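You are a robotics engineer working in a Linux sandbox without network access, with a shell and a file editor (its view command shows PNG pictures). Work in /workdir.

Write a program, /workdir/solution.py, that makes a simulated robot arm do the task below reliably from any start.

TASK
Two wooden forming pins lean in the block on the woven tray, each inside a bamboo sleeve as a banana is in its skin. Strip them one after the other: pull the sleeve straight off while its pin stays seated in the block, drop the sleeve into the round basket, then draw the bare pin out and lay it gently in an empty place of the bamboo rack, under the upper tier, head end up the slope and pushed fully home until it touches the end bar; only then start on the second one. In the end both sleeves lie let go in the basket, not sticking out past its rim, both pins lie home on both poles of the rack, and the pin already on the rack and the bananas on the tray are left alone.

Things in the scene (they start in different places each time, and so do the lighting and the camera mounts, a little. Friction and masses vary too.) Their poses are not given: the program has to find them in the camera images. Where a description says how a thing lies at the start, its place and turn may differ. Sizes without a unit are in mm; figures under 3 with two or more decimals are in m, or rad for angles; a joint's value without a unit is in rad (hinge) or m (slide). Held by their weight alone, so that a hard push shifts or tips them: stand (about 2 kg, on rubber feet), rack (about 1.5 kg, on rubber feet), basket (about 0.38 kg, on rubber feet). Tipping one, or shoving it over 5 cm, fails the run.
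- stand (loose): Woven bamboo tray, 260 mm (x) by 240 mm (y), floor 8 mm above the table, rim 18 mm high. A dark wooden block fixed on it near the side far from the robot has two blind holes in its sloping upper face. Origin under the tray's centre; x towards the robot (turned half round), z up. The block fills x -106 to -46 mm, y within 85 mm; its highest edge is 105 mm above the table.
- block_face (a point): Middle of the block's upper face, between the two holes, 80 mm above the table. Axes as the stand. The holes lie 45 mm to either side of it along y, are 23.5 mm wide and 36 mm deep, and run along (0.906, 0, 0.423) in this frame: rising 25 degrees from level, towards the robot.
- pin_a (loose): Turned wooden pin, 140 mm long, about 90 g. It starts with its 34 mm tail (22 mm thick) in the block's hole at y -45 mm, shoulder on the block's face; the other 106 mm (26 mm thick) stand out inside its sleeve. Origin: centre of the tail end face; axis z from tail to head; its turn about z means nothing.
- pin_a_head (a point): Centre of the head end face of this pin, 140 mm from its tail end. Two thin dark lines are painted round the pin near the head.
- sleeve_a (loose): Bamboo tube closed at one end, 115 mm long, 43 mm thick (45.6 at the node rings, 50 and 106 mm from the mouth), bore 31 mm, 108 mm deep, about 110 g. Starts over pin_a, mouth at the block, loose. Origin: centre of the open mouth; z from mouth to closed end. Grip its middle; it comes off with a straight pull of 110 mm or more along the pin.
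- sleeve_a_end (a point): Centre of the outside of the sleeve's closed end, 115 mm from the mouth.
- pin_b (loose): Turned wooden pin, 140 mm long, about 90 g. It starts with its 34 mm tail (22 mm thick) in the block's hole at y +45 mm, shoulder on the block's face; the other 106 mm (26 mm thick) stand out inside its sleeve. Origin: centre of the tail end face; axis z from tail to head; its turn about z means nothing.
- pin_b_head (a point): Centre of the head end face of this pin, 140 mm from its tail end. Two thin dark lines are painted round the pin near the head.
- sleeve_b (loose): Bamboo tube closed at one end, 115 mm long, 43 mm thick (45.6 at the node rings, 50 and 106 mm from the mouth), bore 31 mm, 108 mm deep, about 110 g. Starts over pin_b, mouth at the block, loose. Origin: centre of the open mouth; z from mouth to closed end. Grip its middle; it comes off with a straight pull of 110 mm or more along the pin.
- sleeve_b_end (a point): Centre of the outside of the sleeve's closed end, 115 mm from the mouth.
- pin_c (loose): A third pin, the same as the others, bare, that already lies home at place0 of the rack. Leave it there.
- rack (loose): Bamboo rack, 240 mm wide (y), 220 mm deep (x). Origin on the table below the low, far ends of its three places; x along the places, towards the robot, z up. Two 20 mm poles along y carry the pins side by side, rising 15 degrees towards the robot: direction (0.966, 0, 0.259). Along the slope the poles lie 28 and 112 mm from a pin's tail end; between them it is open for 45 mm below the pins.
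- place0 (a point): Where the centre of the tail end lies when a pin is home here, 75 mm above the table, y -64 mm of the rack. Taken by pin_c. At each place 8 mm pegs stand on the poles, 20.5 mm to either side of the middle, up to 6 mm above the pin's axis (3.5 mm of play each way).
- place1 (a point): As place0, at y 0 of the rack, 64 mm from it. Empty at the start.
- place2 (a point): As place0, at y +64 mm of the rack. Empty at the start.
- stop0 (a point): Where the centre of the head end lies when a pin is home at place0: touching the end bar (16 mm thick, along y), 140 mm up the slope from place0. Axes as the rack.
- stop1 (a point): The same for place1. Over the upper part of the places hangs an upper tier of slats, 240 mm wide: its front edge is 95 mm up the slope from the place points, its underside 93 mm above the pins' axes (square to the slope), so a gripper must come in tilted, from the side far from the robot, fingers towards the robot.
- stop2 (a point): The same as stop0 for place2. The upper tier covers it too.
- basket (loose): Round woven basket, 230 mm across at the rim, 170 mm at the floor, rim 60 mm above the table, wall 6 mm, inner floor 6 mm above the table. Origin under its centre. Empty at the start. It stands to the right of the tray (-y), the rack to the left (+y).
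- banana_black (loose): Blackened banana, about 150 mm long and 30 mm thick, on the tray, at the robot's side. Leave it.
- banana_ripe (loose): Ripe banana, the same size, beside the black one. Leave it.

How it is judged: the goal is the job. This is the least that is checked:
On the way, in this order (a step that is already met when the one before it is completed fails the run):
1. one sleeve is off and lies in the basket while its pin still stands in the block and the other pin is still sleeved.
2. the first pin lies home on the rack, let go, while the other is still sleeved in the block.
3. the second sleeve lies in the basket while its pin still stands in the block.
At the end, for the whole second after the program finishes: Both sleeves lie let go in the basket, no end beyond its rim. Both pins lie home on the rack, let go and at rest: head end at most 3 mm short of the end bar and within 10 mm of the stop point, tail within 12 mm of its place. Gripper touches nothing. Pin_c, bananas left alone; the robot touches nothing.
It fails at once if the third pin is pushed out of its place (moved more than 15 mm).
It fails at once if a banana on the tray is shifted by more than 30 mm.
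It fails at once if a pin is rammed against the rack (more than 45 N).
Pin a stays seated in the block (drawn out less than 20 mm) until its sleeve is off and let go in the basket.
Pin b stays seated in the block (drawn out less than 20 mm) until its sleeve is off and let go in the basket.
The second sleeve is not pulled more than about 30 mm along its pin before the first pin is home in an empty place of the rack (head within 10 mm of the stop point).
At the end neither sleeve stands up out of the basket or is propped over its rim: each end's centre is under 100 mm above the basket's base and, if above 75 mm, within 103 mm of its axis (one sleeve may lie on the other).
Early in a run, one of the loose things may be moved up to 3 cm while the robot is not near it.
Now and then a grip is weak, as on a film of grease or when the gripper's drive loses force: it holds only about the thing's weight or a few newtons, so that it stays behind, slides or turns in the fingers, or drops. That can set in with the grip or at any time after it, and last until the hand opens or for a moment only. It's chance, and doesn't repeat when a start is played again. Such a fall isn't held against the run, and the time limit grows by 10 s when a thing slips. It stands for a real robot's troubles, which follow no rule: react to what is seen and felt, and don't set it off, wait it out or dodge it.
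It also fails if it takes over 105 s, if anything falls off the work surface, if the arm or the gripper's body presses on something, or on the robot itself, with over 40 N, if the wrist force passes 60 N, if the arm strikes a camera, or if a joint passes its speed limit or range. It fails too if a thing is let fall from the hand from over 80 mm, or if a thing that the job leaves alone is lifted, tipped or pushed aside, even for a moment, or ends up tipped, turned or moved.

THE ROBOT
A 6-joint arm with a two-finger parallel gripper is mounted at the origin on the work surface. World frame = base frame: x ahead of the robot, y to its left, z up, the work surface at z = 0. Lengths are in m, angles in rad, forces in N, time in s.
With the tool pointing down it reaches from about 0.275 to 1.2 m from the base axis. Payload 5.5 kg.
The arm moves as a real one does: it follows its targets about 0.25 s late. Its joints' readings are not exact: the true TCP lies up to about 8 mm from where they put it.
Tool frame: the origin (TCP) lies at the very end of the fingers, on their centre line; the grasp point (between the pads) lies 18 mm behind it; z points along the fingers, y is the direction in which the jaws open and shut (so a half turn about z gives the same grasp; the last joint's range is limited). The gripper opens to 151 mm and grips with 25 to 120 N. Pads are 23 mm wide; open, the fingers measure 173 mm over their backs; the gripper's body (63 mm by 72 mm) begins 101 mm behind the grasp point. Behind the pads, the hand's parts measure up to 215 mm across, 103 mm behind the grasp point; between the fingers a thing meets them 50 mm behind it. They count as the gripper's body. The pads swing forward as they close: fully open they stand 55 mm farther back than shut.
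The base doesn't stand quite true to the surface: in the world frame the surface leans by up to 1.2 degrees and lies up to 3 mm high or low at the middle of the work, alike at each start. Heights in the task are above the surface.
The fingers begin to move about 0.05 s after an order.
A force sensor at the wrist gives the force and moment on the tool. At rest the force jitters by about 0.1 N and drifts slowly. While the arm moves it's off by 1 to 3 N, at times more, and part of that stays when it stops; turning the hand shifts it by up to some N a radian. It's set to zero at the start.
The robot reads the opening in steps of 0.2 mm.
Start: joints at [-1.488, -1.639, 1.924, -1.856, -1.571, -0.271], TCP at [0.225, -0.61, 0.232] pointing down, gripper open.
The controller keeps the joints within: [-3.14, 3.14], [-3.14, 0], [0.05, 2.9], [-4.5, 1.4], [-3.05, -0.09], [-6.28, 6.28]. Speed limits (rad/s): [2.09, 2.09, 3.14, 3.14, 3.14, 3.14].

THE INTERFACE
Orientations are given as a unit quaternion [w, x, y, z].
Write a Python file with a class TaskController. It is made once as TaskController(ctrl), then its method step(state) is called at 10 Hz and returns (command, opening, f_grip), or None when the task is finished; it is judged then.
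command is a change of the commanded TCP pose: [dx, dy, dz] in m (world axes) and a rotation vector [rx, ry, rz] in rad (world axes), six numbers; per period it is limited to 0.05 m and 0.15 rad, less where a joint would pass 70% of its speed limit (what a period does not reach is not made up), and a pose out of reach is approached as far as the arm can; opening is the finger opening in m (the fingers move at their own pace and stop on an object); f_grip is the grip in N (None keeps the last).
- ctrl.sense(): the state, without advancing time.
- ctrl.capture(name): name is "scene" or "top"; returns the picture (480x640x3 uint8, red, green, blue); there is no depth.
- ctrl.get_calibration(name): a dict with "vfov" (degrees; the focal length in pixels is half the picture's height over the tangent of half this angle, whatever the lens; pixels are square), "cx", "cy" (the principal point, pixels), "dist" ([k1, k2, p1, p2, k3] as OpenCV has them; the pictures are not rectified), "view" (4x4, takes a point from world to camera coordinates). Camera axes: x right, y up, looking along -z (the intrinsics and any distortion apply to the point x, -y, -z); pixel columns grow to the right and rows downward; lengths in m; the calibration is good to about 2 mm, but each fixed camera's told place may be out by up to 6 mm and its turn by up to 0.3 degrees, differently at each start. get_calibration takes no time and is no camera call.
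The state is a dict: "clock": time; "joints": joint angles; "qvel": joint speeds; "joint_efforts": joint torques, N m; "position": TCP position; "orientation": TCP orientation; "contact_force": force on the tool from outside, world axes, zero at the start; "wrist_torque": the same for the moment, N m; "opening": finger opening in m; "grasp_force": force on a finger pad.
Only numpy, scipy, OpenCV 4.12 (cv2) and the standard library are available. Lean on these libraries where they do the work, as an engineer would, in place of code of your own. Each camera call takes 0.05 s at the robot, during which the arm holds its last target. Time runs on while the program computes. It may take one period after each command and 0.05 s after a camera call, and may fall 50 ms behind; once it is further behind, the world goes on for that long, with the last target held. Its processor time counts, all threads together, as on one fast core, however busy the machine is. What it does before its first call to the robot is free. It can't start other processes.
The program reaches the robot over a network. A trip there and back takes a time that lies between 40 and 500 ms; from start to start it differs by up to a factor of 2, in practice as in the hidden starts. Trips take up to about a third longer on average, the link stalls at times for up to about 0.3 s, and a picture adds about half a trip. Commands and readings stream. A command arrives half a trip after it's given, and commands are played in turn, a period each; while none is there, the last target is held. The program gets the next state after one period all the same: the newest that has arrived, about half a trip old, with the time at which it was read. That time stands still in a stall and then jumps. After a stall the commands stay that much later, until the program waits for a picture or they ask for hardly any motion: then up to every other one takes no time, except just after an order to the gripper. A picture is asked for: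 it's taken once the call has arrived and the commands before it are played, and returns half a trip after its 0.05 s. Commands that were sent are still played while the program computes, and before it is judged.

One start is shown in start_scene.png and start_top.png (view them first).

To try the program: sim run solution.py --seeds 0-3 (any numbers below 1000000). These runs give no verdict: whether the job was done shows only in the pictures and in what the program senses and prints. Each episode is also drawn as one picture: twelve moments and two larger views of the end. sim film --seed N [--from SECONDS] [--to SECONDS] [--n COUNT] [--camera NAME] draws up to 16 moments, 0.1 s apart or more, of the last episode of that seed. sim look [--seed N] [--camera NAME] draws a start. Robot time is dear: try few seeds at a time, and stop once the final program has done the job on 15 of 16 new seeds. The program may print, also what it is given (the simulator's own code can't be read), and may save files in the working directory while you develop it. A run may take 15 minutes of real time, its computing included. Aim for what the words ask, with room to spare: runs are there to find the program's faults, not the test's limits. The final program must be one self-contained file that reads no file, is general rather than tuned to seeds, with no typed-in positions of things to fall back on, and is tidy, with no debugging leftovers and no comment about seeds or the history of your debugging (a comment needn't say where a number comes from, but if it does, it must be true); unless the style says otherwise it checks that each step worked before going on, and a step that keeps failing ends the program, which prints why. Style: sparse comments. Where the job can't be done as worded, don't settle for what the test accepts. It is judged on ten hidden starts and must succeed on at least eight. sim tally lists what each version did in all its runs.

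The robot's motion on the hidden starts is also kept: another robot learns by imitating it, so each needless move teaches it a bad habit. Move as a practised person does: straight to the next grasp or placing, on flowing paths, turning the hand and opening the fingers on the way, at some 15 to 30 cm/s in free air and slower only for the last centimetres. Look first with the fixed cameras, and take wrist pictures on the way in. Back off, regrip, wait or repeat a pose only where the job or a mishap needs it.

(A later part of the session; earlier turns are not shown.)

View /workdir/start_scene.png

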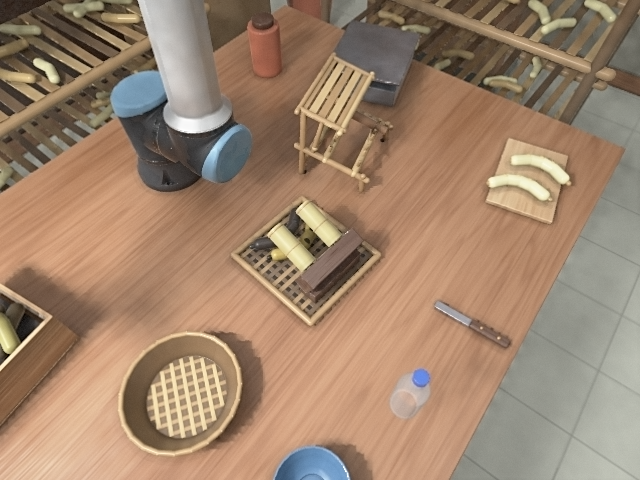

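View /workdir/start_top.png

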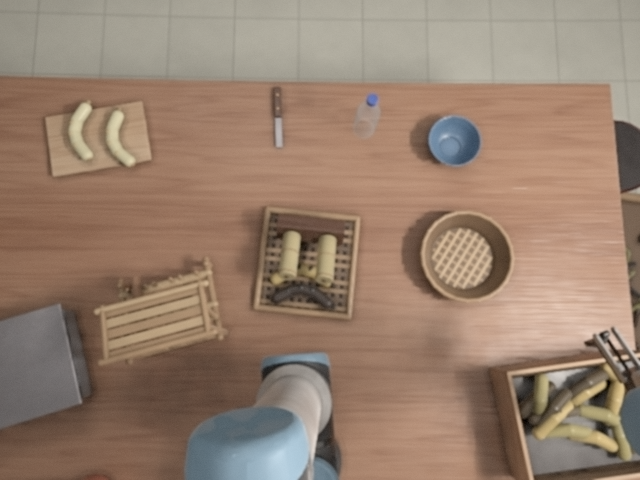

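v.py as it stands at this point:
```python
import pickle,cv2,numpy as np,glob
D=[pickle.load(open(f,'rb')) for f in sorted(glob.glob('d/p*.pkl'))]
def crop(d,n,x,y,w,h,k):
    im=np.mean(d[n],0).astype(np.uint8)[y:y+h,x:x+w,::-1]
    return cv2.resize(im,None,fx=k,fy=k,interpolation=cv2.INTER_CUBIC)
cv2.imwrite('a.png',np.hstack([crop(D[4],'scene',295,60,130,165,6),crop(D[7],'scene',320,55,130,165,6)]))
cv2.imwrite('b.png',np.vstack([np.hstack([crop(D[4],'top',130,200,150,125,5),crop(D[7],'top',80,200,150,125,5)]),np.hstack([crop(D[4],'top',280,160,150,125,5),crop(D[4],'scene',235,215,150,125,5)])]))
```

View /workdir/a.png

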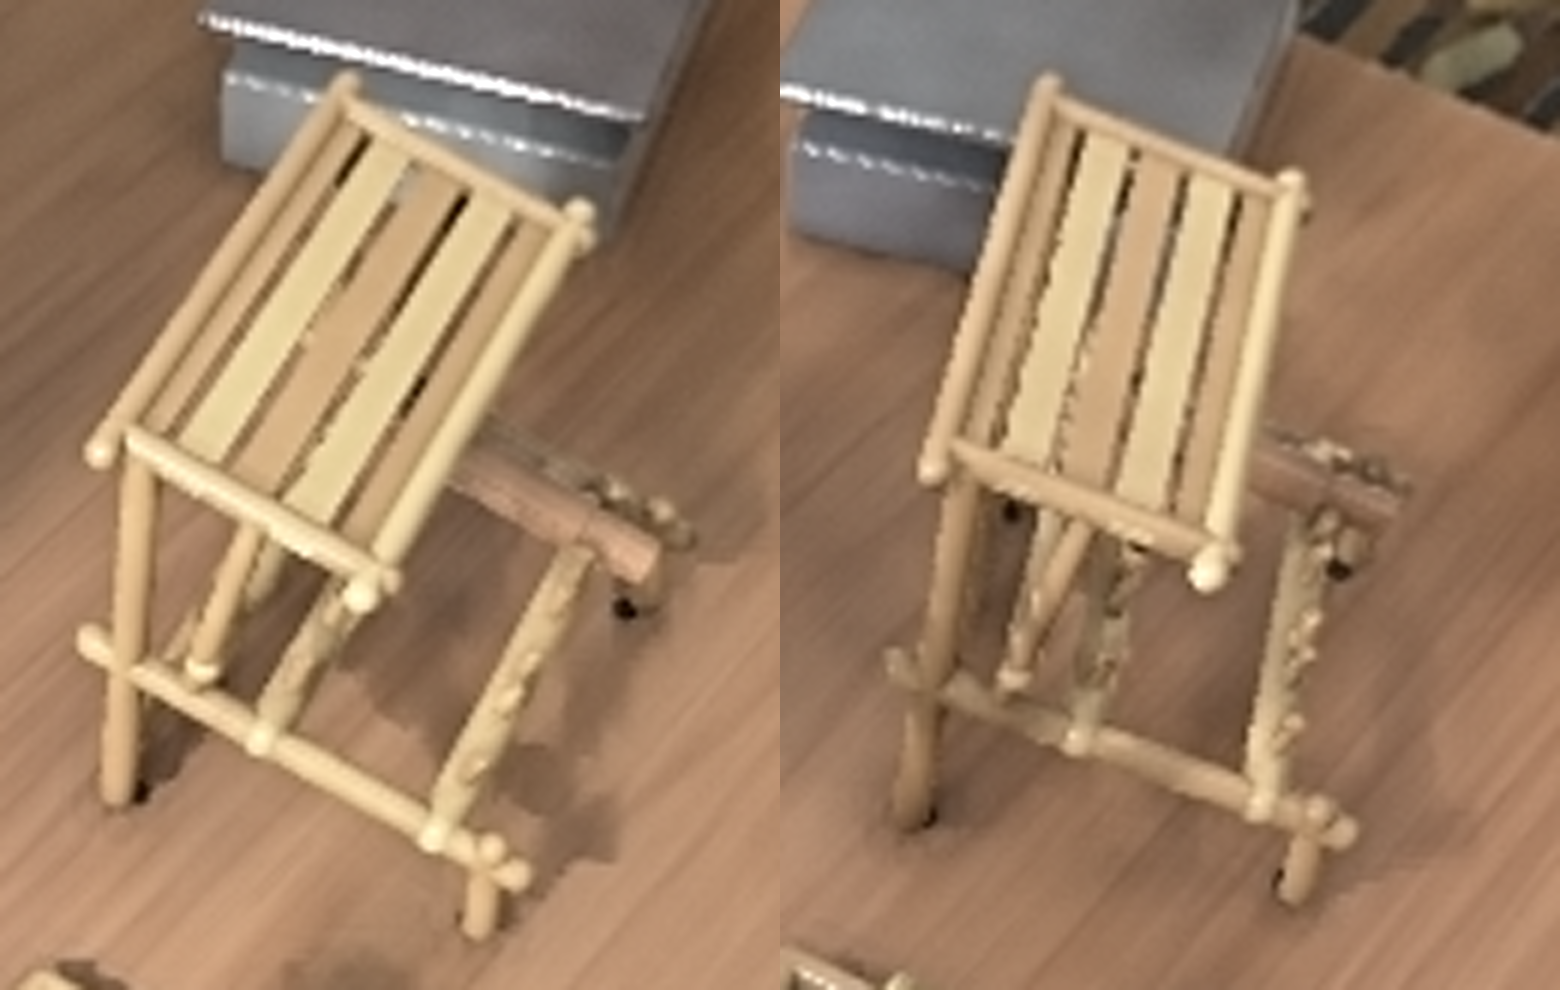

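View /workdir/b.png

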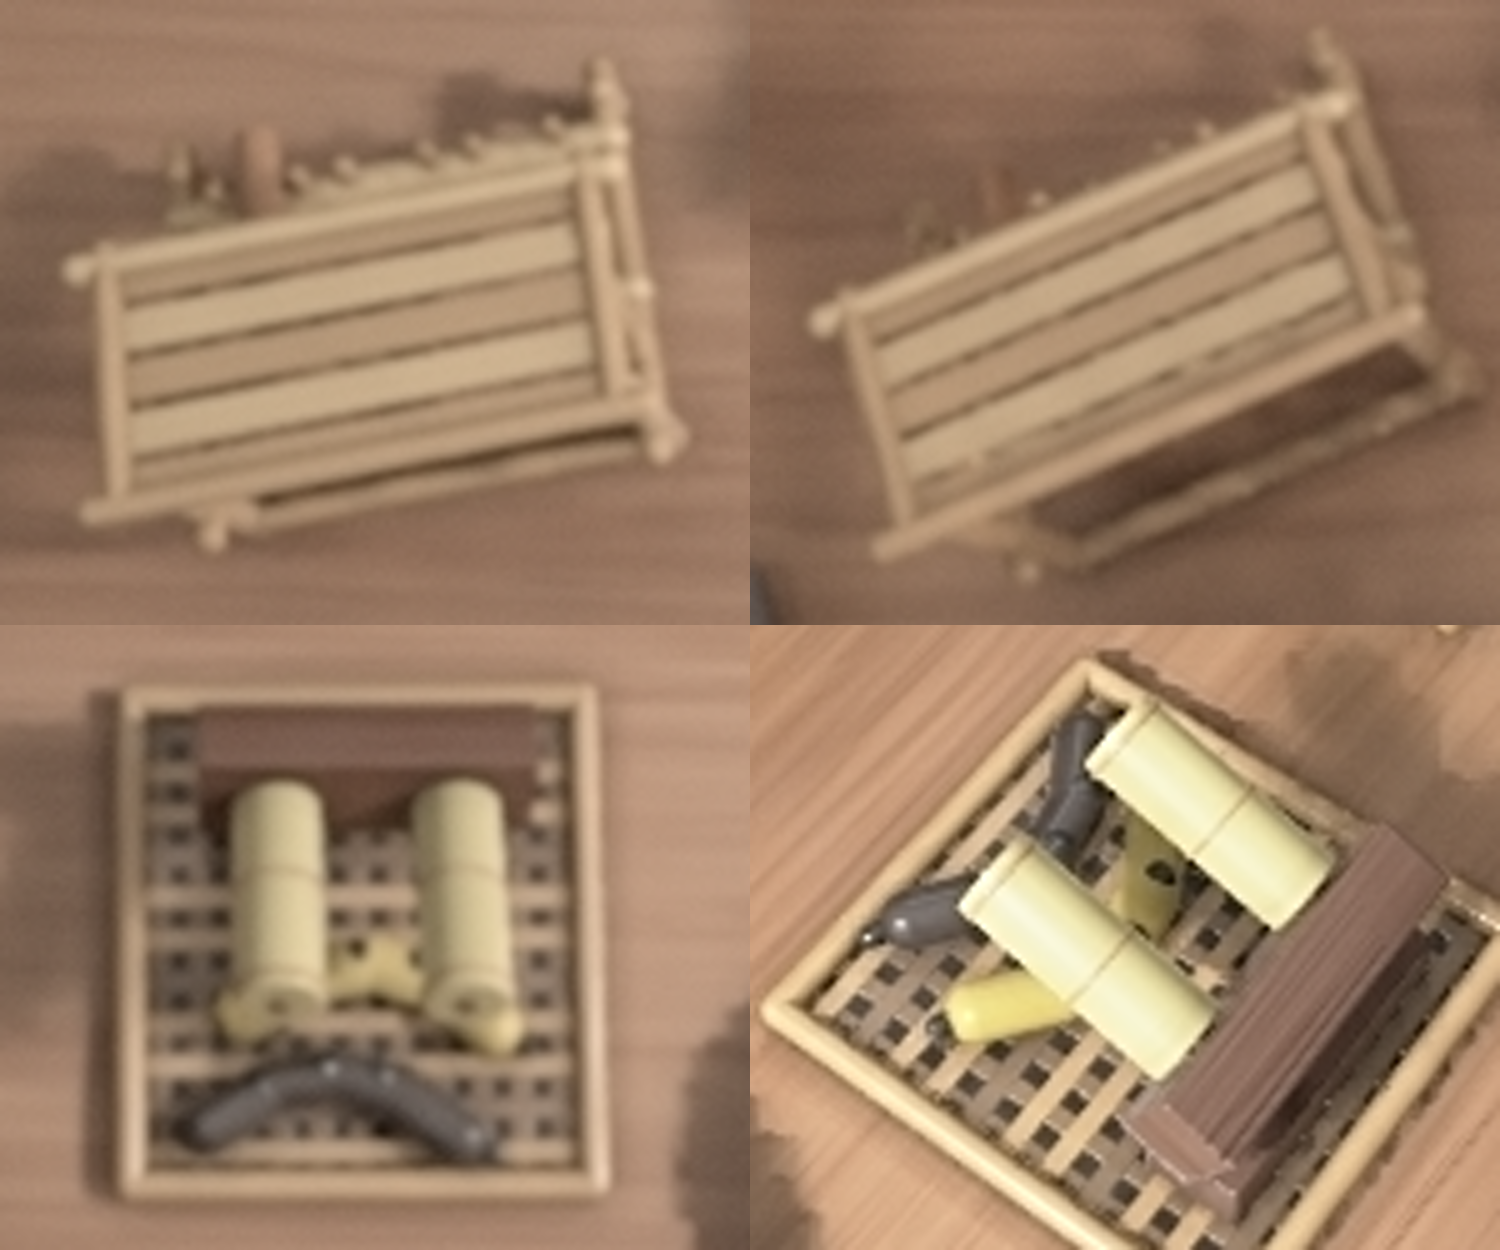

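```bash
cd /workdir; cat > v.py <<'E'
import pickle,cv2,numpy as np,glob
D=[pickle.load(open(f,'rb')) for f in sorted(glob.glob('d/p*.pkl'))]
def yel(im):
    L=np.log(im.astype(np.float32)+8)
    return L[...,1]-0.62*L[...,0]-0.38*L[...,2]
rows=[]
for i in (1,5,7):
    r=[]
    for n,(x,y) in (('scene',(130,40)),('top',(70,100))):
        Y=yel(D[i][n][0])[y:y+(330),x:x+440]
        r.append(cv2.resize(np.clip((Y+0.1)*900,0,255).astype(np.uint8),None,fx=2,fy=2,interpolation=cv2.INTER_CUBIC))
    rows.append(np.hstack(r))
cv2.imwrite('a.png',np.vstack(rows))
for i in (1,4,5,7):
  print([D[i]['scene'][0][y-2:y+3,x-2:x+3].mean((0,1)).round() for x,y in ((250,200),(450,230),(200,300),(420,180))])
def fk(q):
    d=[0.1807,0,0,0.17415,0.11985,0.11655];a=[0,-0.6127,-0.57155,0,0,0];al=[np.pi/2,0,0,np.pi/2,-np.pi/2,0]
    T=np.diag([-1.,-1,1,1])
    for i in range(6):
        c,s,ca,sa=np.cos(q[i]),np.sin(q[i]),np.cos(al[i]),np.sin(al[i])
        T=T@np.array([[c,-s*ca,s*sa,a[i]*c],[s,c*ca,-c*sa,a[i]*s],[0,sa,ca,d[i]],[0,0,0,1]])
    return T
from scipy.spatial.transform import Rotation as R
s=D[0]['s0'];print(fk(s['joints']),s['position'],R.from_quat(s['orientation'],scalar_first=True).as_matrix())
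E
python3 v.py
```

View /workdir/a.png

```text
[array([130.,  98.,  81.]), array([166., 124., 100.]), array([232., 193., 163.]), array([168., 124.,  99.])]
[array([189., 146., 115.]), array([187., 144., 111.]), array([172., 133., 103.]), array([186., 144., 112.])]
[array([213., 165., 129.]), array([169., 130., 104.]), array([221., 175., 140.]), array([162., 125.,  99.])]
[array([210., 161., 126.]), array([191., 146., 115.]), array([192., 166., 133.]), array([141., 106.,  84.])]
[[-9.38062020e-01 -3.46467382e-01 -3.63123774e-06  2.25378821e-01]
 [-3.46467382e-01  9.38062020e-01  2.95065565e-06 -6.10140706e-01]
 [ 2.38402027e-06  4.02600343e-06 -1.00000000e+00  5.14464695e-01]
 [ 0.00000000e+00  0.00000000e+00  0.00000000e+00  1.00000000e+00]] [ 0.22519539 -0.60975555  0.23200691] [[ 3.46467382e-01 -9.38062020e-01 -3.63123774e-06]
 [-9.38062020e-01 -3.46467382e-01  2.95065565e-06]
 [-4.02600343e-06  2.38402027e-06 -1.00000000e+00]]
```

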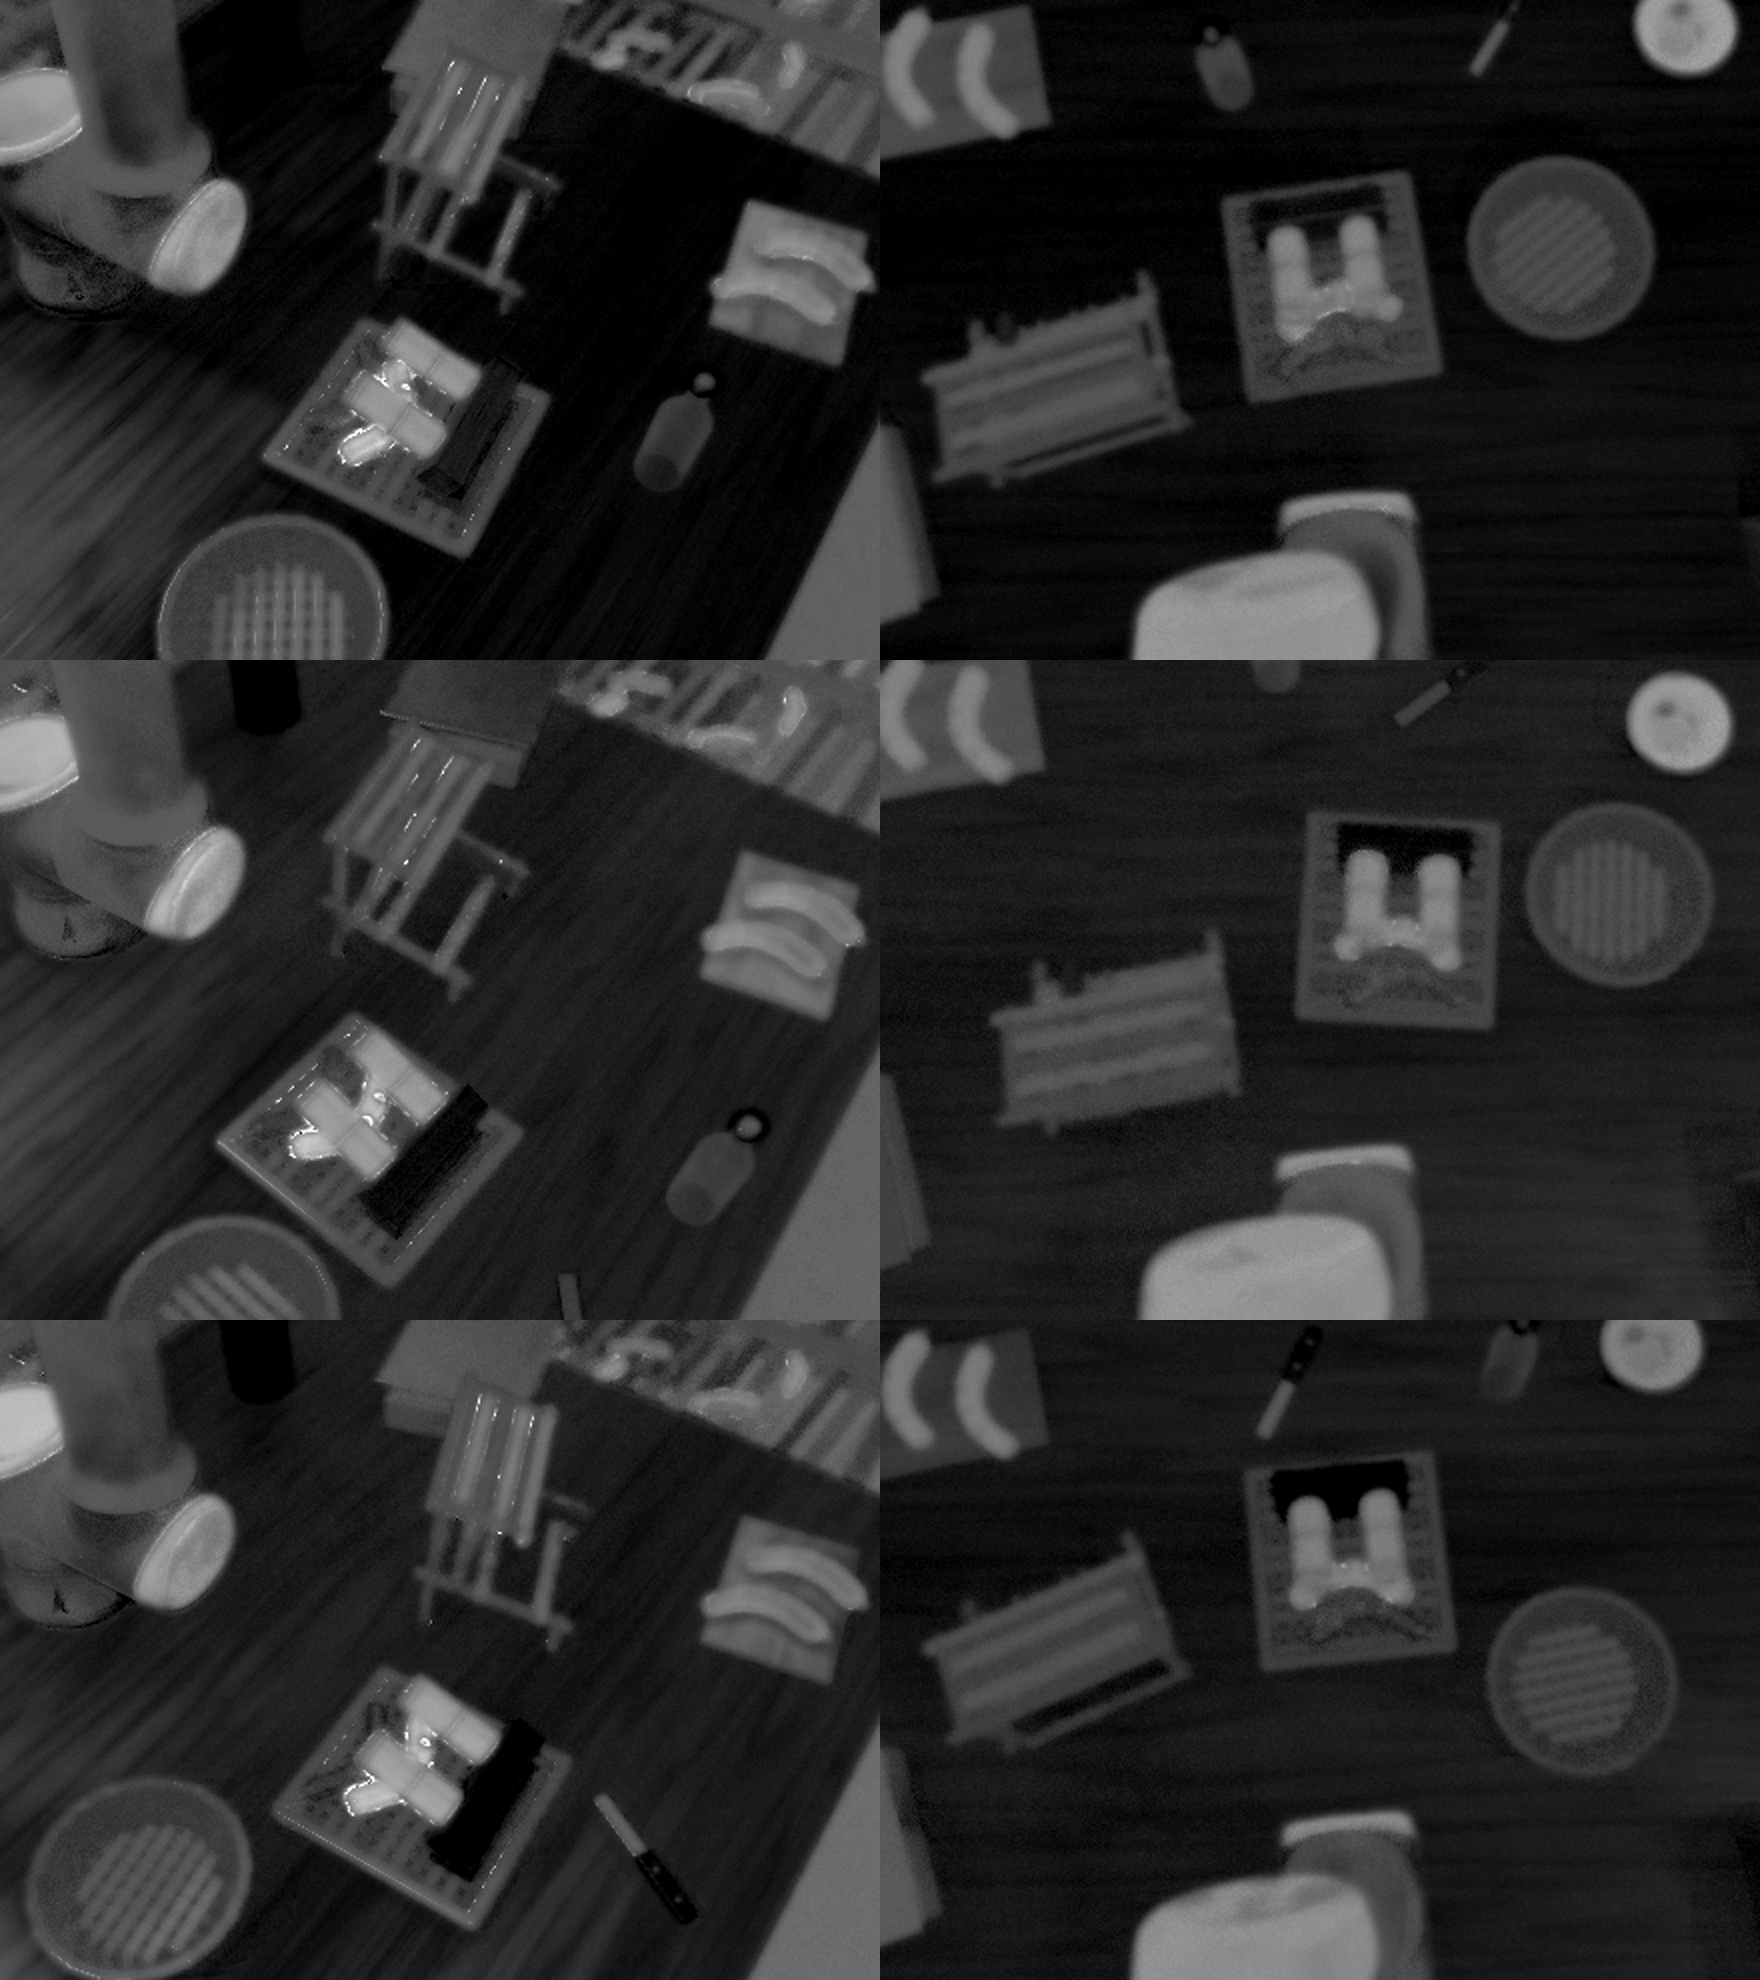

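```bash
cd /workdir; cat > tri.py <<'E'
import pickle,cv2,numpy as np,glob
np.set_printoptions(precision=1,suppress=True)
D=[pickle.load(open(f,'rb')) for f in sorted(glob.glob('d/p*.pkl'))]
d=D[4]
def ray(n,p):
    c=d[n+'_cal'];f=240/np.tan(np.radians(c['vfov']/2));K=np.array([[f,0,c['cx']],[0,f,c['cy']],[0,0,1]])
    x=cv2.undistortPoints(np.array([[p]],float),K,c['dist'])[0,0];T=np.linalg.inv(c['view'])
    return T[:3,3],T[:3,:3]@[x[0],-x[1],-1]
S=lambda x,y:ray('scene',(295+(x+.5)/6-.5,60+(y+.5)/6-.5))
T=lambda x,y:ray('top',(130+(x+.5)/5-.5,200+(y+.5)/5-.5))
def tri(a,b):
    t=np.linalg.lstsq(np.c_[a[1],-b[1]],b[0]-a[0],rcond=None)[0];p,q=a[0]+t[0]*a[1],b[0]+t[1]*b[1]
    return (p+q)/2
P=dict(fn=tri(S(362,595),T(618,162)),ff=tri(S(580,210),T(78,270)),bn=tri(S(98,452),T(650,400)),bf=tri(S(345,80),T(90,513)),lp=tri(S(432,835),T(620,135)),up=tri(S(260,740),T(640,288)),r0=tri(S(515,875),T(603,68)),r1=tri(S(90,638),T(665,455)),pin=tri(S(645,560),T(260,130)))
ey=(P['fn']-P['ff']+P['bn']-P['bf']);print(ey/np.linalg.norm(ey)*1000);ey[2]=0;ey/=np.linalg.norm(ey);ez=np.array([0,0,1.]);ex=np.cross(ey,ez)
u=.966*ex+.259*ez;n=-.259*ex+.966*ez
o=P['lp']-.028*u+.022*n;o-=ey*((o-(P['fn']+P['ff']+P['bn']+P['bf'])/4)@ey);print(o*1000,np.degrees(np.arctan2(ex[1],ex[0])))
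F=np.array([u,ey,n])
for k in P:print(k,F@(P[k]-o)*1000)
def ony(r,y):
    t=(y-(r[0]-o)@ey)/(r[1]@ey);p=r[0]+t*r[1]-o;return F@p*1000,np.array([p@ex,p[2]+.075])*1000
for k,p,y in [('side0',(132,438),.11),('side1',(392,578),.11),('endbar',(203,670),.12),('bleg0',(118,800),.112),('bleg1',(140,450),.112),('fleg0',(478,932),.112),('fleg1',(492,848),.112),('r0',(515,875),.112),('r1',(90,638),.112),('cross',(175,660),.11),('slatA',(205,450),.10),('slatB',(305,510),.10)]:print(k,ony(S(*p),y))
E
python3 tri.py
```

```text
[ 221.1 -975.1   17.6]
[540.4 282.7  80.8] -167.22395581183943
fn [101.9 122.9 100.1]
ff [ 100.7 -120.8   94.6]
bn [215.4 120.2  95.6]
bf [ 214.4 -122.3   92.9]
lp [ 28.  115.4 -22. ]
up [110.8 112.7 -26. ]
r0 [-11.1 112.5 -21.9]
r1 [196.2 110.4 -26.8]
pin [ -0.6 -57.3  -0.1]
side0 (array([206.8, 110. , 100. ]), array([173.8, 225.1]))
side1 (array([ 94.6, 110. , 102.3]), array([ 64.8, 198.3]))
endbar (array([144.3, 120. ,   7.5]), array([137.4, 119.6]))
bleg0 (array([ 155.1,  112. , -119.6]), array([180.8,  -0.4]))
bleg1 (array([202. , 112. ,  98.6]), array([169.6, 222.5]))
fleg0 (array([-13.2, 112. , -72.6]), array([6.1, 1.5]))
fleg1 (array([  3.5, 112. , -13.8]), array([ 6.9, 62.5]))
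r0 (array([-11.2, 112. , -22.6]), array([-4.9, 50.3]))
r1 (array([193.8, 112. , -22. ]), array([192.9, 104. ]))
cross (array([157.5, 110. ,  -9.3]), array([154.5, 106.8]))
slatA (array([180.6, 100. , 102.6]), array([147.8, 220.9]))
slatB (array([136.3, 100. , 100.4]), array([105.6, 207.3]))
```

```bash
cd /workdir; cat > vis0.py <<'E'
import pickle,cv2,numpy as np,glob
from scipy.spatial.transform import Rotation as Rot
cv2.setNumThreads(1)
def yellowness(im):
    L=np.log(cv2.GaussianBlur(im.astype(np.float32),(0,0),0.7)+4)
    return L@np.float32([-0.47,1,-0.53])
class Cam:
    def __init__(s,c):
        f=240/np.tan(np.radians(c['vfov']/2));s.K=np.array([[f,0,c['cx']],[0,f,c['cy']],[0,0,1]]);s.dist=c['dist']
        s.V=np.diag([1.,-1,-1,1])@c['view']
    def P(s,e):
        E=np.eye(4);E[:3,:3]=Rot.from_rotvec(e[3:]).as_matrix();E[:3,3]=e[:3]
        return s.K@(E@s.V)[:3]
def proj(P,X):
    h=X@P[:,:3].T+P[:,3];return h[...,:2]/h[...,2:]
A=np.arange(12)*np.pi/6
def rod(a,b,r,cap=0.):
    a,b=np.array(a,float),np.array(b,float);d=(b-a)/np.linalg.norm(b-a)
    u=np.cross(d,[.3,.5,.8]);u/=np.linalg.norm(u);ring=r*(np.outer(np.cos(A),u)+np.outer(np.sin(A),np.cross(d,u)))
    v=[a+ring,b+ring]
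    if cap: v+=[a-.8*r*d+.6*ring,b+.8*r*d+.6*ring]
    return np.vstack(v)/1000
def box(f,xs,ys,zs): return np.array([f(x,y,z) for x in xs for y in ys for z in zs],float)/1000
c15,s15=np.cos(np.radians(15)),np.sin(np.radians(15))
def sl(s,y,n): return (s*c15-n*s15,y,75+s*s15+n*c15)
c25,s25=np.cos(np.radians(25)),np.sin(np.radians(25))
def bf(s,y,n,x0=-57.6): return (x0+s*c25-n*s25,y,80+s*s25+n*c25)
I=lambda *a:a
RK=dict(ry=112,rn=-23,r0=-8,r1=192,rr=8,fx=6,fz=62,bx=178,bx1=175,bz=222,lr=8,cx=175,cz=40,cr=6,py=116,lpn=-22,upn=-23,es=148,en=0,ey=116,tf=100,tb=214,tn=99,ty=120,tr=7,sy=110,sr=6,sn=100,s0=110,sp=23.5,sw=9.5,slz=99,fy=112)
def rack(g):
    p=[]
    p.append((rod((g['cx'],-g['ry'],g['cz']),(g['cx'],g['ry'],g['cz']),g['cr']),0))
    for k in(-1,1):
        y=k*g['ry']
        p+=[(rod((g['fx'],k*g['fy'],3),(g['fx'],k*g['fy'],g['fz']),g['lr']),0),(rod((g['bx'],y,3),(g['bx1'],y,g['bz']),g['lr']),0),(rod(sl(g['r0'],y,g['rn']),sl(g['r1'],y,g['rn']),g['rr'],1),1)]
    for s,n in((28,g['lpn']),(112,g['upn'])):
        p.append((rod(sl(s,-g['py'],n),sl(s,g['py'],n),10),2))
        for y in(-64,0,64):
            for k in(-20.5,20.5):p.append((rod(sl(s,y+k,n),sl(s,y+k,6),4),3))
    p.append((rod(sl(g['es'],-g['ey'],g['en']),sl(g['es'],g['ey'],g['en']),8,1),4))
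    p+=[(rod(sl(0,-64,0),sl(34,-64,0),11),5),(rod(sl(34,-64,0),sl(140,-64,0),13),5)]
    for i in range(5):
        s=g['s0']+i*g['sp'];p.append((box(sl,(s-g['sw'],s+g['sw']),(-g['sy'],g['sy']),(g['slz']-4,g['slz'])),6+i%2))
    for k in(-1,1):p.append((rod(sl(g['tf'],k*g['sy'],g['sn']),sl(g['tb'],k*g['sy'],g['sn']),g['sr'],1),8))
    for s,m in((g['tf'],9),(g['tb'],10)):p.append((rod(sl(s,-g['ty'],g['tn']),sl(s,g['ty'],g['tn']),g['tr'],1),m))
    return p
ST=dict(hx=124,hy=114,rz=12,rr=6,x0=-57.6,bn=27.6,bd=40,by=85,sn=-3,s0=0,s1=115,sr=21.5,lx0=-106,lx1=-50,lz=55,droop=0)
def stand(g):
    hx,hy=g['hx'],g['hy'];p=[(box(I,(-hx,hx),(-hy,hy),(8,)),0)]
    c=[(hx,hy),(-hx,hy),(-hx,-hy),(hx,-hy)]
    for i in range(4):p.append((rod((*c[i],g['rz']),(*c[i-1],g['rz']),g['rr'],1),1))
    f=lambda *a:bf(*a,x0=g['x0'])
    p.append((box(I,(g['lx0'],g['lx1']),(-g['by'],g['by']),(8,g['lz'])),2))
    p.append((box(f,(-g['bd'],0),(-g['by'],g['by']),(-g['bn'],g['bn'])),2))
    for y in(-45,45):p.append((rod(f(g['s0'],y,g['sn']),f(g['s1'],y,g['sn']-g['droop']),g['sr']),3))
    return p
BK=dict(R=113,z=57,rr=5,Rf=82)
def basket(g):
    a=np.arange(24)*np.pi/12;ring=lambda r,z:np.c_[r*np.cos(a),r*np.sin(a),0*a+z]
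    p=[(np.vstack([ring(g['R'],g['z']),ring(85,0)])/1000,0),(ring(g['Rf'],6)/1000,1)]
    c=ring(g['R'],g['z'])
    return p+[(rod(c[i],c[i-1],g['rr']),2) for i in range(24)]
def pose(p,pl):
    T=np.eye(4);T[:3,:3]=(Rot.from_rotvec([pl[2],-pl[1],0])*Rot.from_rotvec([0,0,p[2]])).as_matrix();T[:3,3]=p[0],p[1],pl[0]+pl[1]*(p[0]-.5)+pl[2]*p[1];return T
def render(parts,vals,P,roi,sig,k=4):
    x,y,w,h=roi;im=np.zeros((h*k,w*k),np.float32)
    for v,m in parts:
        q=((proj(P,v)-(x,y)+.5)*k-.5)*16
        cv2.fillConvexPoly(im,cv2.convexHull(np.rint(q).astype(np.int32)),float(vals[m]),8,4)
    return cv2.GaussianBlur(cv2.resize(im,(w,h),interpolation=cv2.INTER_AREA),(0,0),sig)
def roi_of(parts,P,m=8):
    q=proj(P,np.vstack([v for v,_ in parts]));a=np.maximum(q.min(0)-m,0).astype(int);b=np.minimum(q.max(0)+m,(640,480)).astype(int);return (*a,*(b-a))
MODELS=dict(rack=(rack,RK,[.05,.06,.085,.06,.05,.01,.05,.085,.055,.085,.055]),stand=(stand,ST,[.045,.06,-.02,.15]),basket=(basket,BK,[.05,.055,.07]))
def load():
    D=[pickle.load(open(f,'rb')) for f in sorted(glob.glob('d/p*.pkl'))]
    for d in D:
        for n in('scene','top'):
            c=d[n+'_cam']=Cam(d[n+'_cal']);d[n+'_im']=cv2.undistort(np.mean(d[n],0).astype(np.float32),c.K,c.dist);Y=yellowness(d[n+'_im']);d[n+'_Y']=Y-np.median(Y[150:400,100:520])
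    return D
E
cat > init.py <<'E'
from vis0 import *
D=load();out=[];vis=[]
for d in D:
    P=d['top_cam'].P(np.zeros(6));Y=np.clip(d['top_Y'],-.03,.15);ps={};im=d['top_im'].astype(np.uint8).copy()
    for name,(f,g,vals) in MODELS.items():
        parts=f(g);xy=np.array(dict(rack=(.5,.3),stand=(.55,0),basket=(.55,-.3))[name])
        for it in range(2):
            best=(-1,)
            for yaw in ([0] if name=='basket' else np.pi+np.radians(np.arange(-30,45,3))):
                PT=P@pose((*xy,yaw),(0,0,0));r=roi_of(parts,PT,5);T=render(parts,vals,PT,r,1.3,2)
                _,s,_,l=cv2.minMaxLoc(cv2.matchTemplate(Y,T,cv2.TM_CCOEFF_NORMED))
                if s>best[0]:best=(s,yaw,np.array(l)-r[:2])
            z=dict(rack=.19,stand=.03,basket=.05)[name];H=np.c_[P[:,:2],P[:,2]*z+P[:,3]];h=np.linalg.solve(H,[*(proj(P,np.array([*xy,z]))+best[2]),1]);xy=h[:2]/h[2]
        ps[name]=np.array([*xy,best[1]]);print(name,round(best[0],2),xy.round(3),np.degrees(best[1]-np.pi).round(),end=' | ')
    print();out.append(ps)
pickle.dump(out,open('init.pkl','wb'))
E
python3 init.py
```

```text
rack 0.94 [0.503 0.417] 21.0 | stand 0.7 [0.824 0.527] -9.0 | basket 0.94 [ 0.633 -0.322] -180.0 | 
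rack 0.94 [0.497 0.392] 18.0 | stand 0.85 [0.524 0.05 ] 9.0 | basket 0.96 [ 0.564 -0.247] -180.0 | 
rack 0.92 [0.539 0.399] 12.0 | stand 0.71 [0.825 0.531] -9.0 | basket 0.91 [ 0.578 -0.243] -180.0 | 
rack 0.94 [0.502 0.318] 12.0 | stand 0.79 [ 0.532 -0.034] -9.0 | basket 0.95 [ 0.54  -0.318] -180.0 | 
rack 0.94 [0.538 0.282] 12.0 | stand 0.79 [ 0.56  -0.083] -3.0 | basket 0.93 [ 0.447 -0.425] -180.0 | 
rack 0.93 [0.5   0.291] 12.0 | stand 0.79 [ 0.552 -0.052] -9.0 | basket 0.93 [ 0.573 -0.33 ] -180.0 | 
rack 0.93 [0.497 0.351] 15.0 | stand 0.73 [0.814 0.524] -6.0 | basket 0.91 [ 0.574 -0.329] -180.0 | 
rack 0.94 [0.575 0.398] 24.0 | stand 0.8 [0.596 0.015] 6.0 | basket 0.94 [ 0.427 -0.268] -180.0 | 
rack 0.94 [0.55 0.41] 21.0 | stand 0.8 [0.585 0.058] -6.0 | basket 0.94 [ 0.54  -0.388] -180.0 | 
rack 0.94 [0.52 0.33] 15.0 | stand 0.72 [0.822 0.524] -9.0 | basket 0.94 [ 0.366 -0.272] -180.0 | 
rack 0.95 [0.55  0.337] 21.0 | stand 0.82 [ 0.588 -0.023] -9.0 | basket 0.95 [ 0.595 -0.392] -180.0 | 
rack 0.93 [0.459 0.33 ] 12.0 | stand 0.71 [0.808 0.525] -9.0 | basket 0.92 [ 0.492 -0.425] -180.0 |
```

```bash
cd /workdir; sed -i 's/;ps={};/;Y[:185,:200]=0;ps={};/' init.py; python3 init.py | cut -d'|' -f2; cat > fit.py <<'E'
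from vis0 import *
import sys,os
np.set_printoptions(precision=3,suppress=True,linewidth=160)
D=load();PS=pickle.load(open('init.pkl','rb'))
G={n:dict(m[1]) for n,m in MODELS.items()};VAL={n:np.array(m[2]) for n,m in MODELS.items()}
E=np.zeros((len(D),2,6));PL=np.zeros(3);SIG=dict(scene=.9,top=1.3)
if os.path.exists('fit.pkl'):
    G0,VAL,E,PL,PS=pickle.load(open('fit.pkl','rb'))
    for n in G:G[n].update({k:v for k,v in G0[n].items() if k in G[n]})
FREE=dict(rack=[k for k in RK if k not in('fy',)],stand=['hx','hy','rr','rz','x0','bd','sn','s1','droop','lx0','lz','bn'],basket=['R','Rf','z','rr'])
gi=[(n,k) for n in G for k in FREE[n]];vi=[(n,i) for n in G for i in range(len(VAL[n]))]
ng=len(gi)+len(vi)+3;N=ng+len(D)*21
for it in range(int(sys.argv[1])):
    H=np.zeros((N,N));b=np.zeros(N);tot=0;pics={}
    base={n:MODELS[n][0](G[n]) for n in G}
    var={(n,k):[MODELS[n][0]({**G[n],k:G[n][k]+s}) for s in(1,-1)] for n,k in gi}
    for i,d in enumerate(D):
        o=ng+i*21
        for ci,cn in enumerate(('scene','top')):
            cam=d[cn+'_cam']
            for oi,n in enumerate(G):
                p=PS[i][n];P0=cam.P(E[i,ci])@pose(p,PL);roi=roi_of(base[n],P0)
                R=lambda parts=base[n],v=VAL[n],e=E[i,ci],p=p,pl=PL:render(parts,v,cam.P(e)@pose(p,pl),roi,SIG[cn]).ravel()
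                T=R();Y=d[cn+'_Y'][roi[1]:roi[1]+roi[3],roi[0]:roi[0]+roi[2]].ravel()
                J=[];ix=[]
                for j,(m,k) in enumerate(gi):
                    if m==n:J.append((R(parts=var[m,k][0])-R(parts=var[m,k][1]))/2);ix.append(j)
                for j,(m,k) in enumerate(vi):
                    if m==n:J.append(R(v=np.eye(len(VAL[n]))[k])*.01);ix.append(len(gi)+j)
                for j,s in enumerate((.001,.005,.005)):
                    e=np.eye(3)[j]*s;J.append((R(pl=PL+e)-R(pl=PL-e))/2/s);ix.append(ng-3+j)
                for j,s in enumerate((.001,.001,.01)):
                    if n=='basket' and j==2:continue
                    e=np.eye(3)[j]*s;J.append((R(p=p+e)-R(p=p-e))/2/s);ix.append(o+12+oi*3+j)
                gy,gx=np.gradient(T.reshape(roi[3],roi[2]));yy,xx=np.mgrid[:roi[3],:roi[2]]
                X=np.vstack([v for v,_ in base[n]]);q0=proj(P0,X);B=np.c_[q0-roi[:2],np.ones(len(q0))];Bp=np.c_[xx.ravel(),yy.ravel(),np.ones(xx.size)]
                for j in range(6):
                    dq=(proj(cam.P(E[i,ci]+np.eye(6)[j]*1e-4)@pose(p,PL),X)-q0)/1e-4;fl=Bp@np.linalg.lstsq(B,dq,rcond=None)[0]
                    J.append(-(gx.ravel()*fl[:,0]+gy.ravel()*fl[:,1]));ix.append(o+ci*6+j)
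                Nu=np.c_[T,Bp];w=np.ones_like(T)
                for _ in range(4):
                    co=np.linalg.lstsq(Nu*w[:,None],Y*w,rcond=None)[0];r=Y-Nu@co;w=1/np.sqrt(1+(r/.012)**2)**1.5
                J=np.array(J).T*co[0]*w[:,None];Nw=Nu*w[:,None];J-=Nw@np.linalg.lstsq(Nw,J,rcond=None)[0]
                sg=.006*5;H[np.ix_(ix,ix)]+=J.T@J/sg**2;b[ix]+=J.T@(r*w)/sg**2;tot+=np.log1p((r/.012)**2).mean()
                if i in(4,7):pics[i,cn,n]=[a.reshape(roi[3],roi[2]) for a in(Y,Nu@co,r+.05)]
            pr=np.r_[[.003]*3,[.0025]*3];s=o+ci*6+np.arange(6);H[s,s]+=1/pr**2;b[s]-=E[i,ci]/pr**2
    H[np.diag_indices(N)]+=np.r_[[.3]*len(gi),[1]*len(vi),[1]*(N-ng+3)];x=np.linalg.solve(H,b)
    for j,(n,k) in enumerate(gi):G[n][k]+=np.clip(x[j],-3,3)
    for j,(n,k) in enumerate(vi):VAL[n][k]+=x[len(gi)+j]*.01
    PL+=x[ng-3:ng]
    for i in range(len(D)):
        o=ng+i*21;E[i]+=x[o:o+12].reshape(2,6)
        for oi,n in enumerate(G):PS[i][n]=PS[i][n]+x[o+12+oi*3:o+15+oi*3]
    print(it,tot,PL*1000,flush=True)
pickle.dump((G,VAL,E,PL,PS),open('fit.pkl','wb'))
for n in G:print(n,{k:round(float(v),1) for k,v in G[n].items()},VAL[n])
print(E.reshape(-1,12)*1000)
can=np.zeros((1300,1900),np.uint8);y=0
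for n in('rack','stand'):
  for cn in('scene','top'):
    a=np.hstack([np.pad(np.hstack(pics[i,cn,n]),((0,170-pics[i,cn,n][0].shape[0]),(0,0))) for i in(4,7)])[:max(pics[i,cn,n][0].shape[0] for i in (4,7))]
    a=cv2.resize(np.clip((a+.03)*1400,0,255).astype(np.uint8),None,fx=2.2,fy=2.2,interpolation=cv2.INTER_CUBIC)[:,:1900];can[y:y+a.shape[0],:a.shape[1]]=a[:1300-y];y+=a.shape[0]
cv2.imwrite('a.png',can)
E
time python3 fit.py 10
```

View /workdir/a.png

```text
 stand 0.78 [0.514 0.033] -9.0 
 stand 0.85 [0.524 0.05 ] 9.0 
 stand 0.76 [0.557 0.037] 6.0 
 stand 0.79 [ 0.532 -0.034] -9.0 
 stand 0.79 [ 0.56  -0.083] -3.0 
 stand 0.79 [ 0.552 -0.052] -9.0 
 stand 0.75 [ 0.498 -0.019] -3.0 
 stand 0.8 [0.596 0.015] 6.0 
 stand 0.8 [0.585 0.058] -6.0 
 stand 0.79 [ 0.514 -0.006] 6.0 
 stand 0.82 [ 0.588 -0.023] -9.0 
 stand 0.79 [ 0.481 -0.041] -12.0 
0 41.675784722482824 [ 0.477  3.311 -1.508]
1 36.019554410365195 [ 1.186  6.793 -2.954]
2 32.7483844129841 [ 1.648 10.061 -4.311]
3 30.608085510037316 [ 1.873 11.677 -5.556]
4 29.151561232745653 [ 2.262 12.967 -6.42 ]
5 28.153993391393215 [ 2.223 14.355 -7.455]
6 27.529058686656978 [ 2.314 14.464 -8.342]
7 27.127219718822253 [ 2.665 14.754 -9.704]
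8 26.89724569207943 [  3.021  13.777 -11.115]
9 26.755193917925915 [  3.105  13.75  -11.721]
rack {'ry': 107.6, 'rn': -25.5, 'r0': -5.4, 'r1': 190.7, 'rr': 12.4, 'fx': 8.7, 'fz': 52.8, 'bx': 184.5, 'bx1': 170.4, 'bz': 220.9, 'lr': 9.6, 'cx': 184.3, 'cz': 26.7, 'cr': 11.7, 'py': 110.5, 'lpn': -20.0, 'upn': -20.6, 'es': 145.6, 'en': -10.7, 'ey': 106.8, 'tf': 101.3, 'tb': 212.5, 'tn': 96.3, 'ty': 117.2, 'tr': 10.4, 'sy': 112.6, 'sr': 5.6, 'sn': 95.5, 's0': 106.0, 'sp': 26.4, 'sw': 12.3, 'slz': 98.0, 'fy': 112.0} [0.049 0.049 0.077 0.063 0.071 0.009 0.064 0.079 0.057 0.077 0.061]
stand {'hx': 128.7, 'hy': 118.8, 'rz': 4.6, 'rr': 12.2, 'x0': -61.7, 'bn': 21.9, 'bd': 35.8, 'by': 85.0, 'sn': -6.4, 's0': 0.0, 's1': 116.6, 'sr': 21.5, 'lx0': -107.5, 'lx1': -50.0, 'lz': 43.8, 'droop': 8.2} [ 0.043  0.058 -0.038  0.148]
basket {'R': 112.6, 'z': 47.3, 'rr': 8.9, 'Rf': 73.9} [0.047 0.07  0.058]
[[-2.047 -4.39  -6.444  1.201  0.244 -0.547 -0.958 -2.108 -1.553  1.909 -1.515  0.52 ]
 [ 1.027  9.252  0.579  1.453  0.862 -3.562  1.108 -0.906  7.509  1.537 -2.349  2.971]
 [ 2.509 -4.083  1.587  0.793  1.689 -0.955 -1.177 -3.48  -4.121  3.7   -2.348  0.603]
 [ 2.446 -2.678 -3.718 -0.971  1.398 -3.26  -0.817 -2.695  5.837  0.876 -0.337  4.709]
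 [ 6.037 -2.343 -3.085 -4.017  0.169 -1.286 -0.101 -2.613 -3.772  3.857  0.441  2.084]
 [-0.076  2.166 -1.936 -3.136 -2.279 -2.522  2.05  -1.828  3.346 -0.147  1.518  4.417]
 [ 3.485 -3.328 -4.343 -2.029 -1.934 -2.749 -0.32   0.26  -3.823 -0.251  1.616  3.169]
 [-2.029 -0.56   3.757  2.905  1.182 -3.097  1.457 -1.773  3.812  3.903 -2.041  1.649]
 [ 4.781 -1.392 -3.772  0.057  0.6    3.625 -0.82  -1.831  0.685  3.077 -0.275 -0.282]
 [ 6.546  4.076 -4.54  -3.514  0.601 -0.578  1.736 -2.222 -3.548  2.688 -0.303  4.27 ]
 [ 5.27  -0.397  2.091  1.396  4.277 -1.586 -0.251 -2.577  5.061  1.573 -2.336  4.755]
 [ 0.286 -0.523 -6.434 -3.761 -1.061  0.693  1.092 -0.855 -2.428  0.686 -0.378  0.91 ]]

real	0m50.280s
user	3m0.488s
sys	0m0.897s
```

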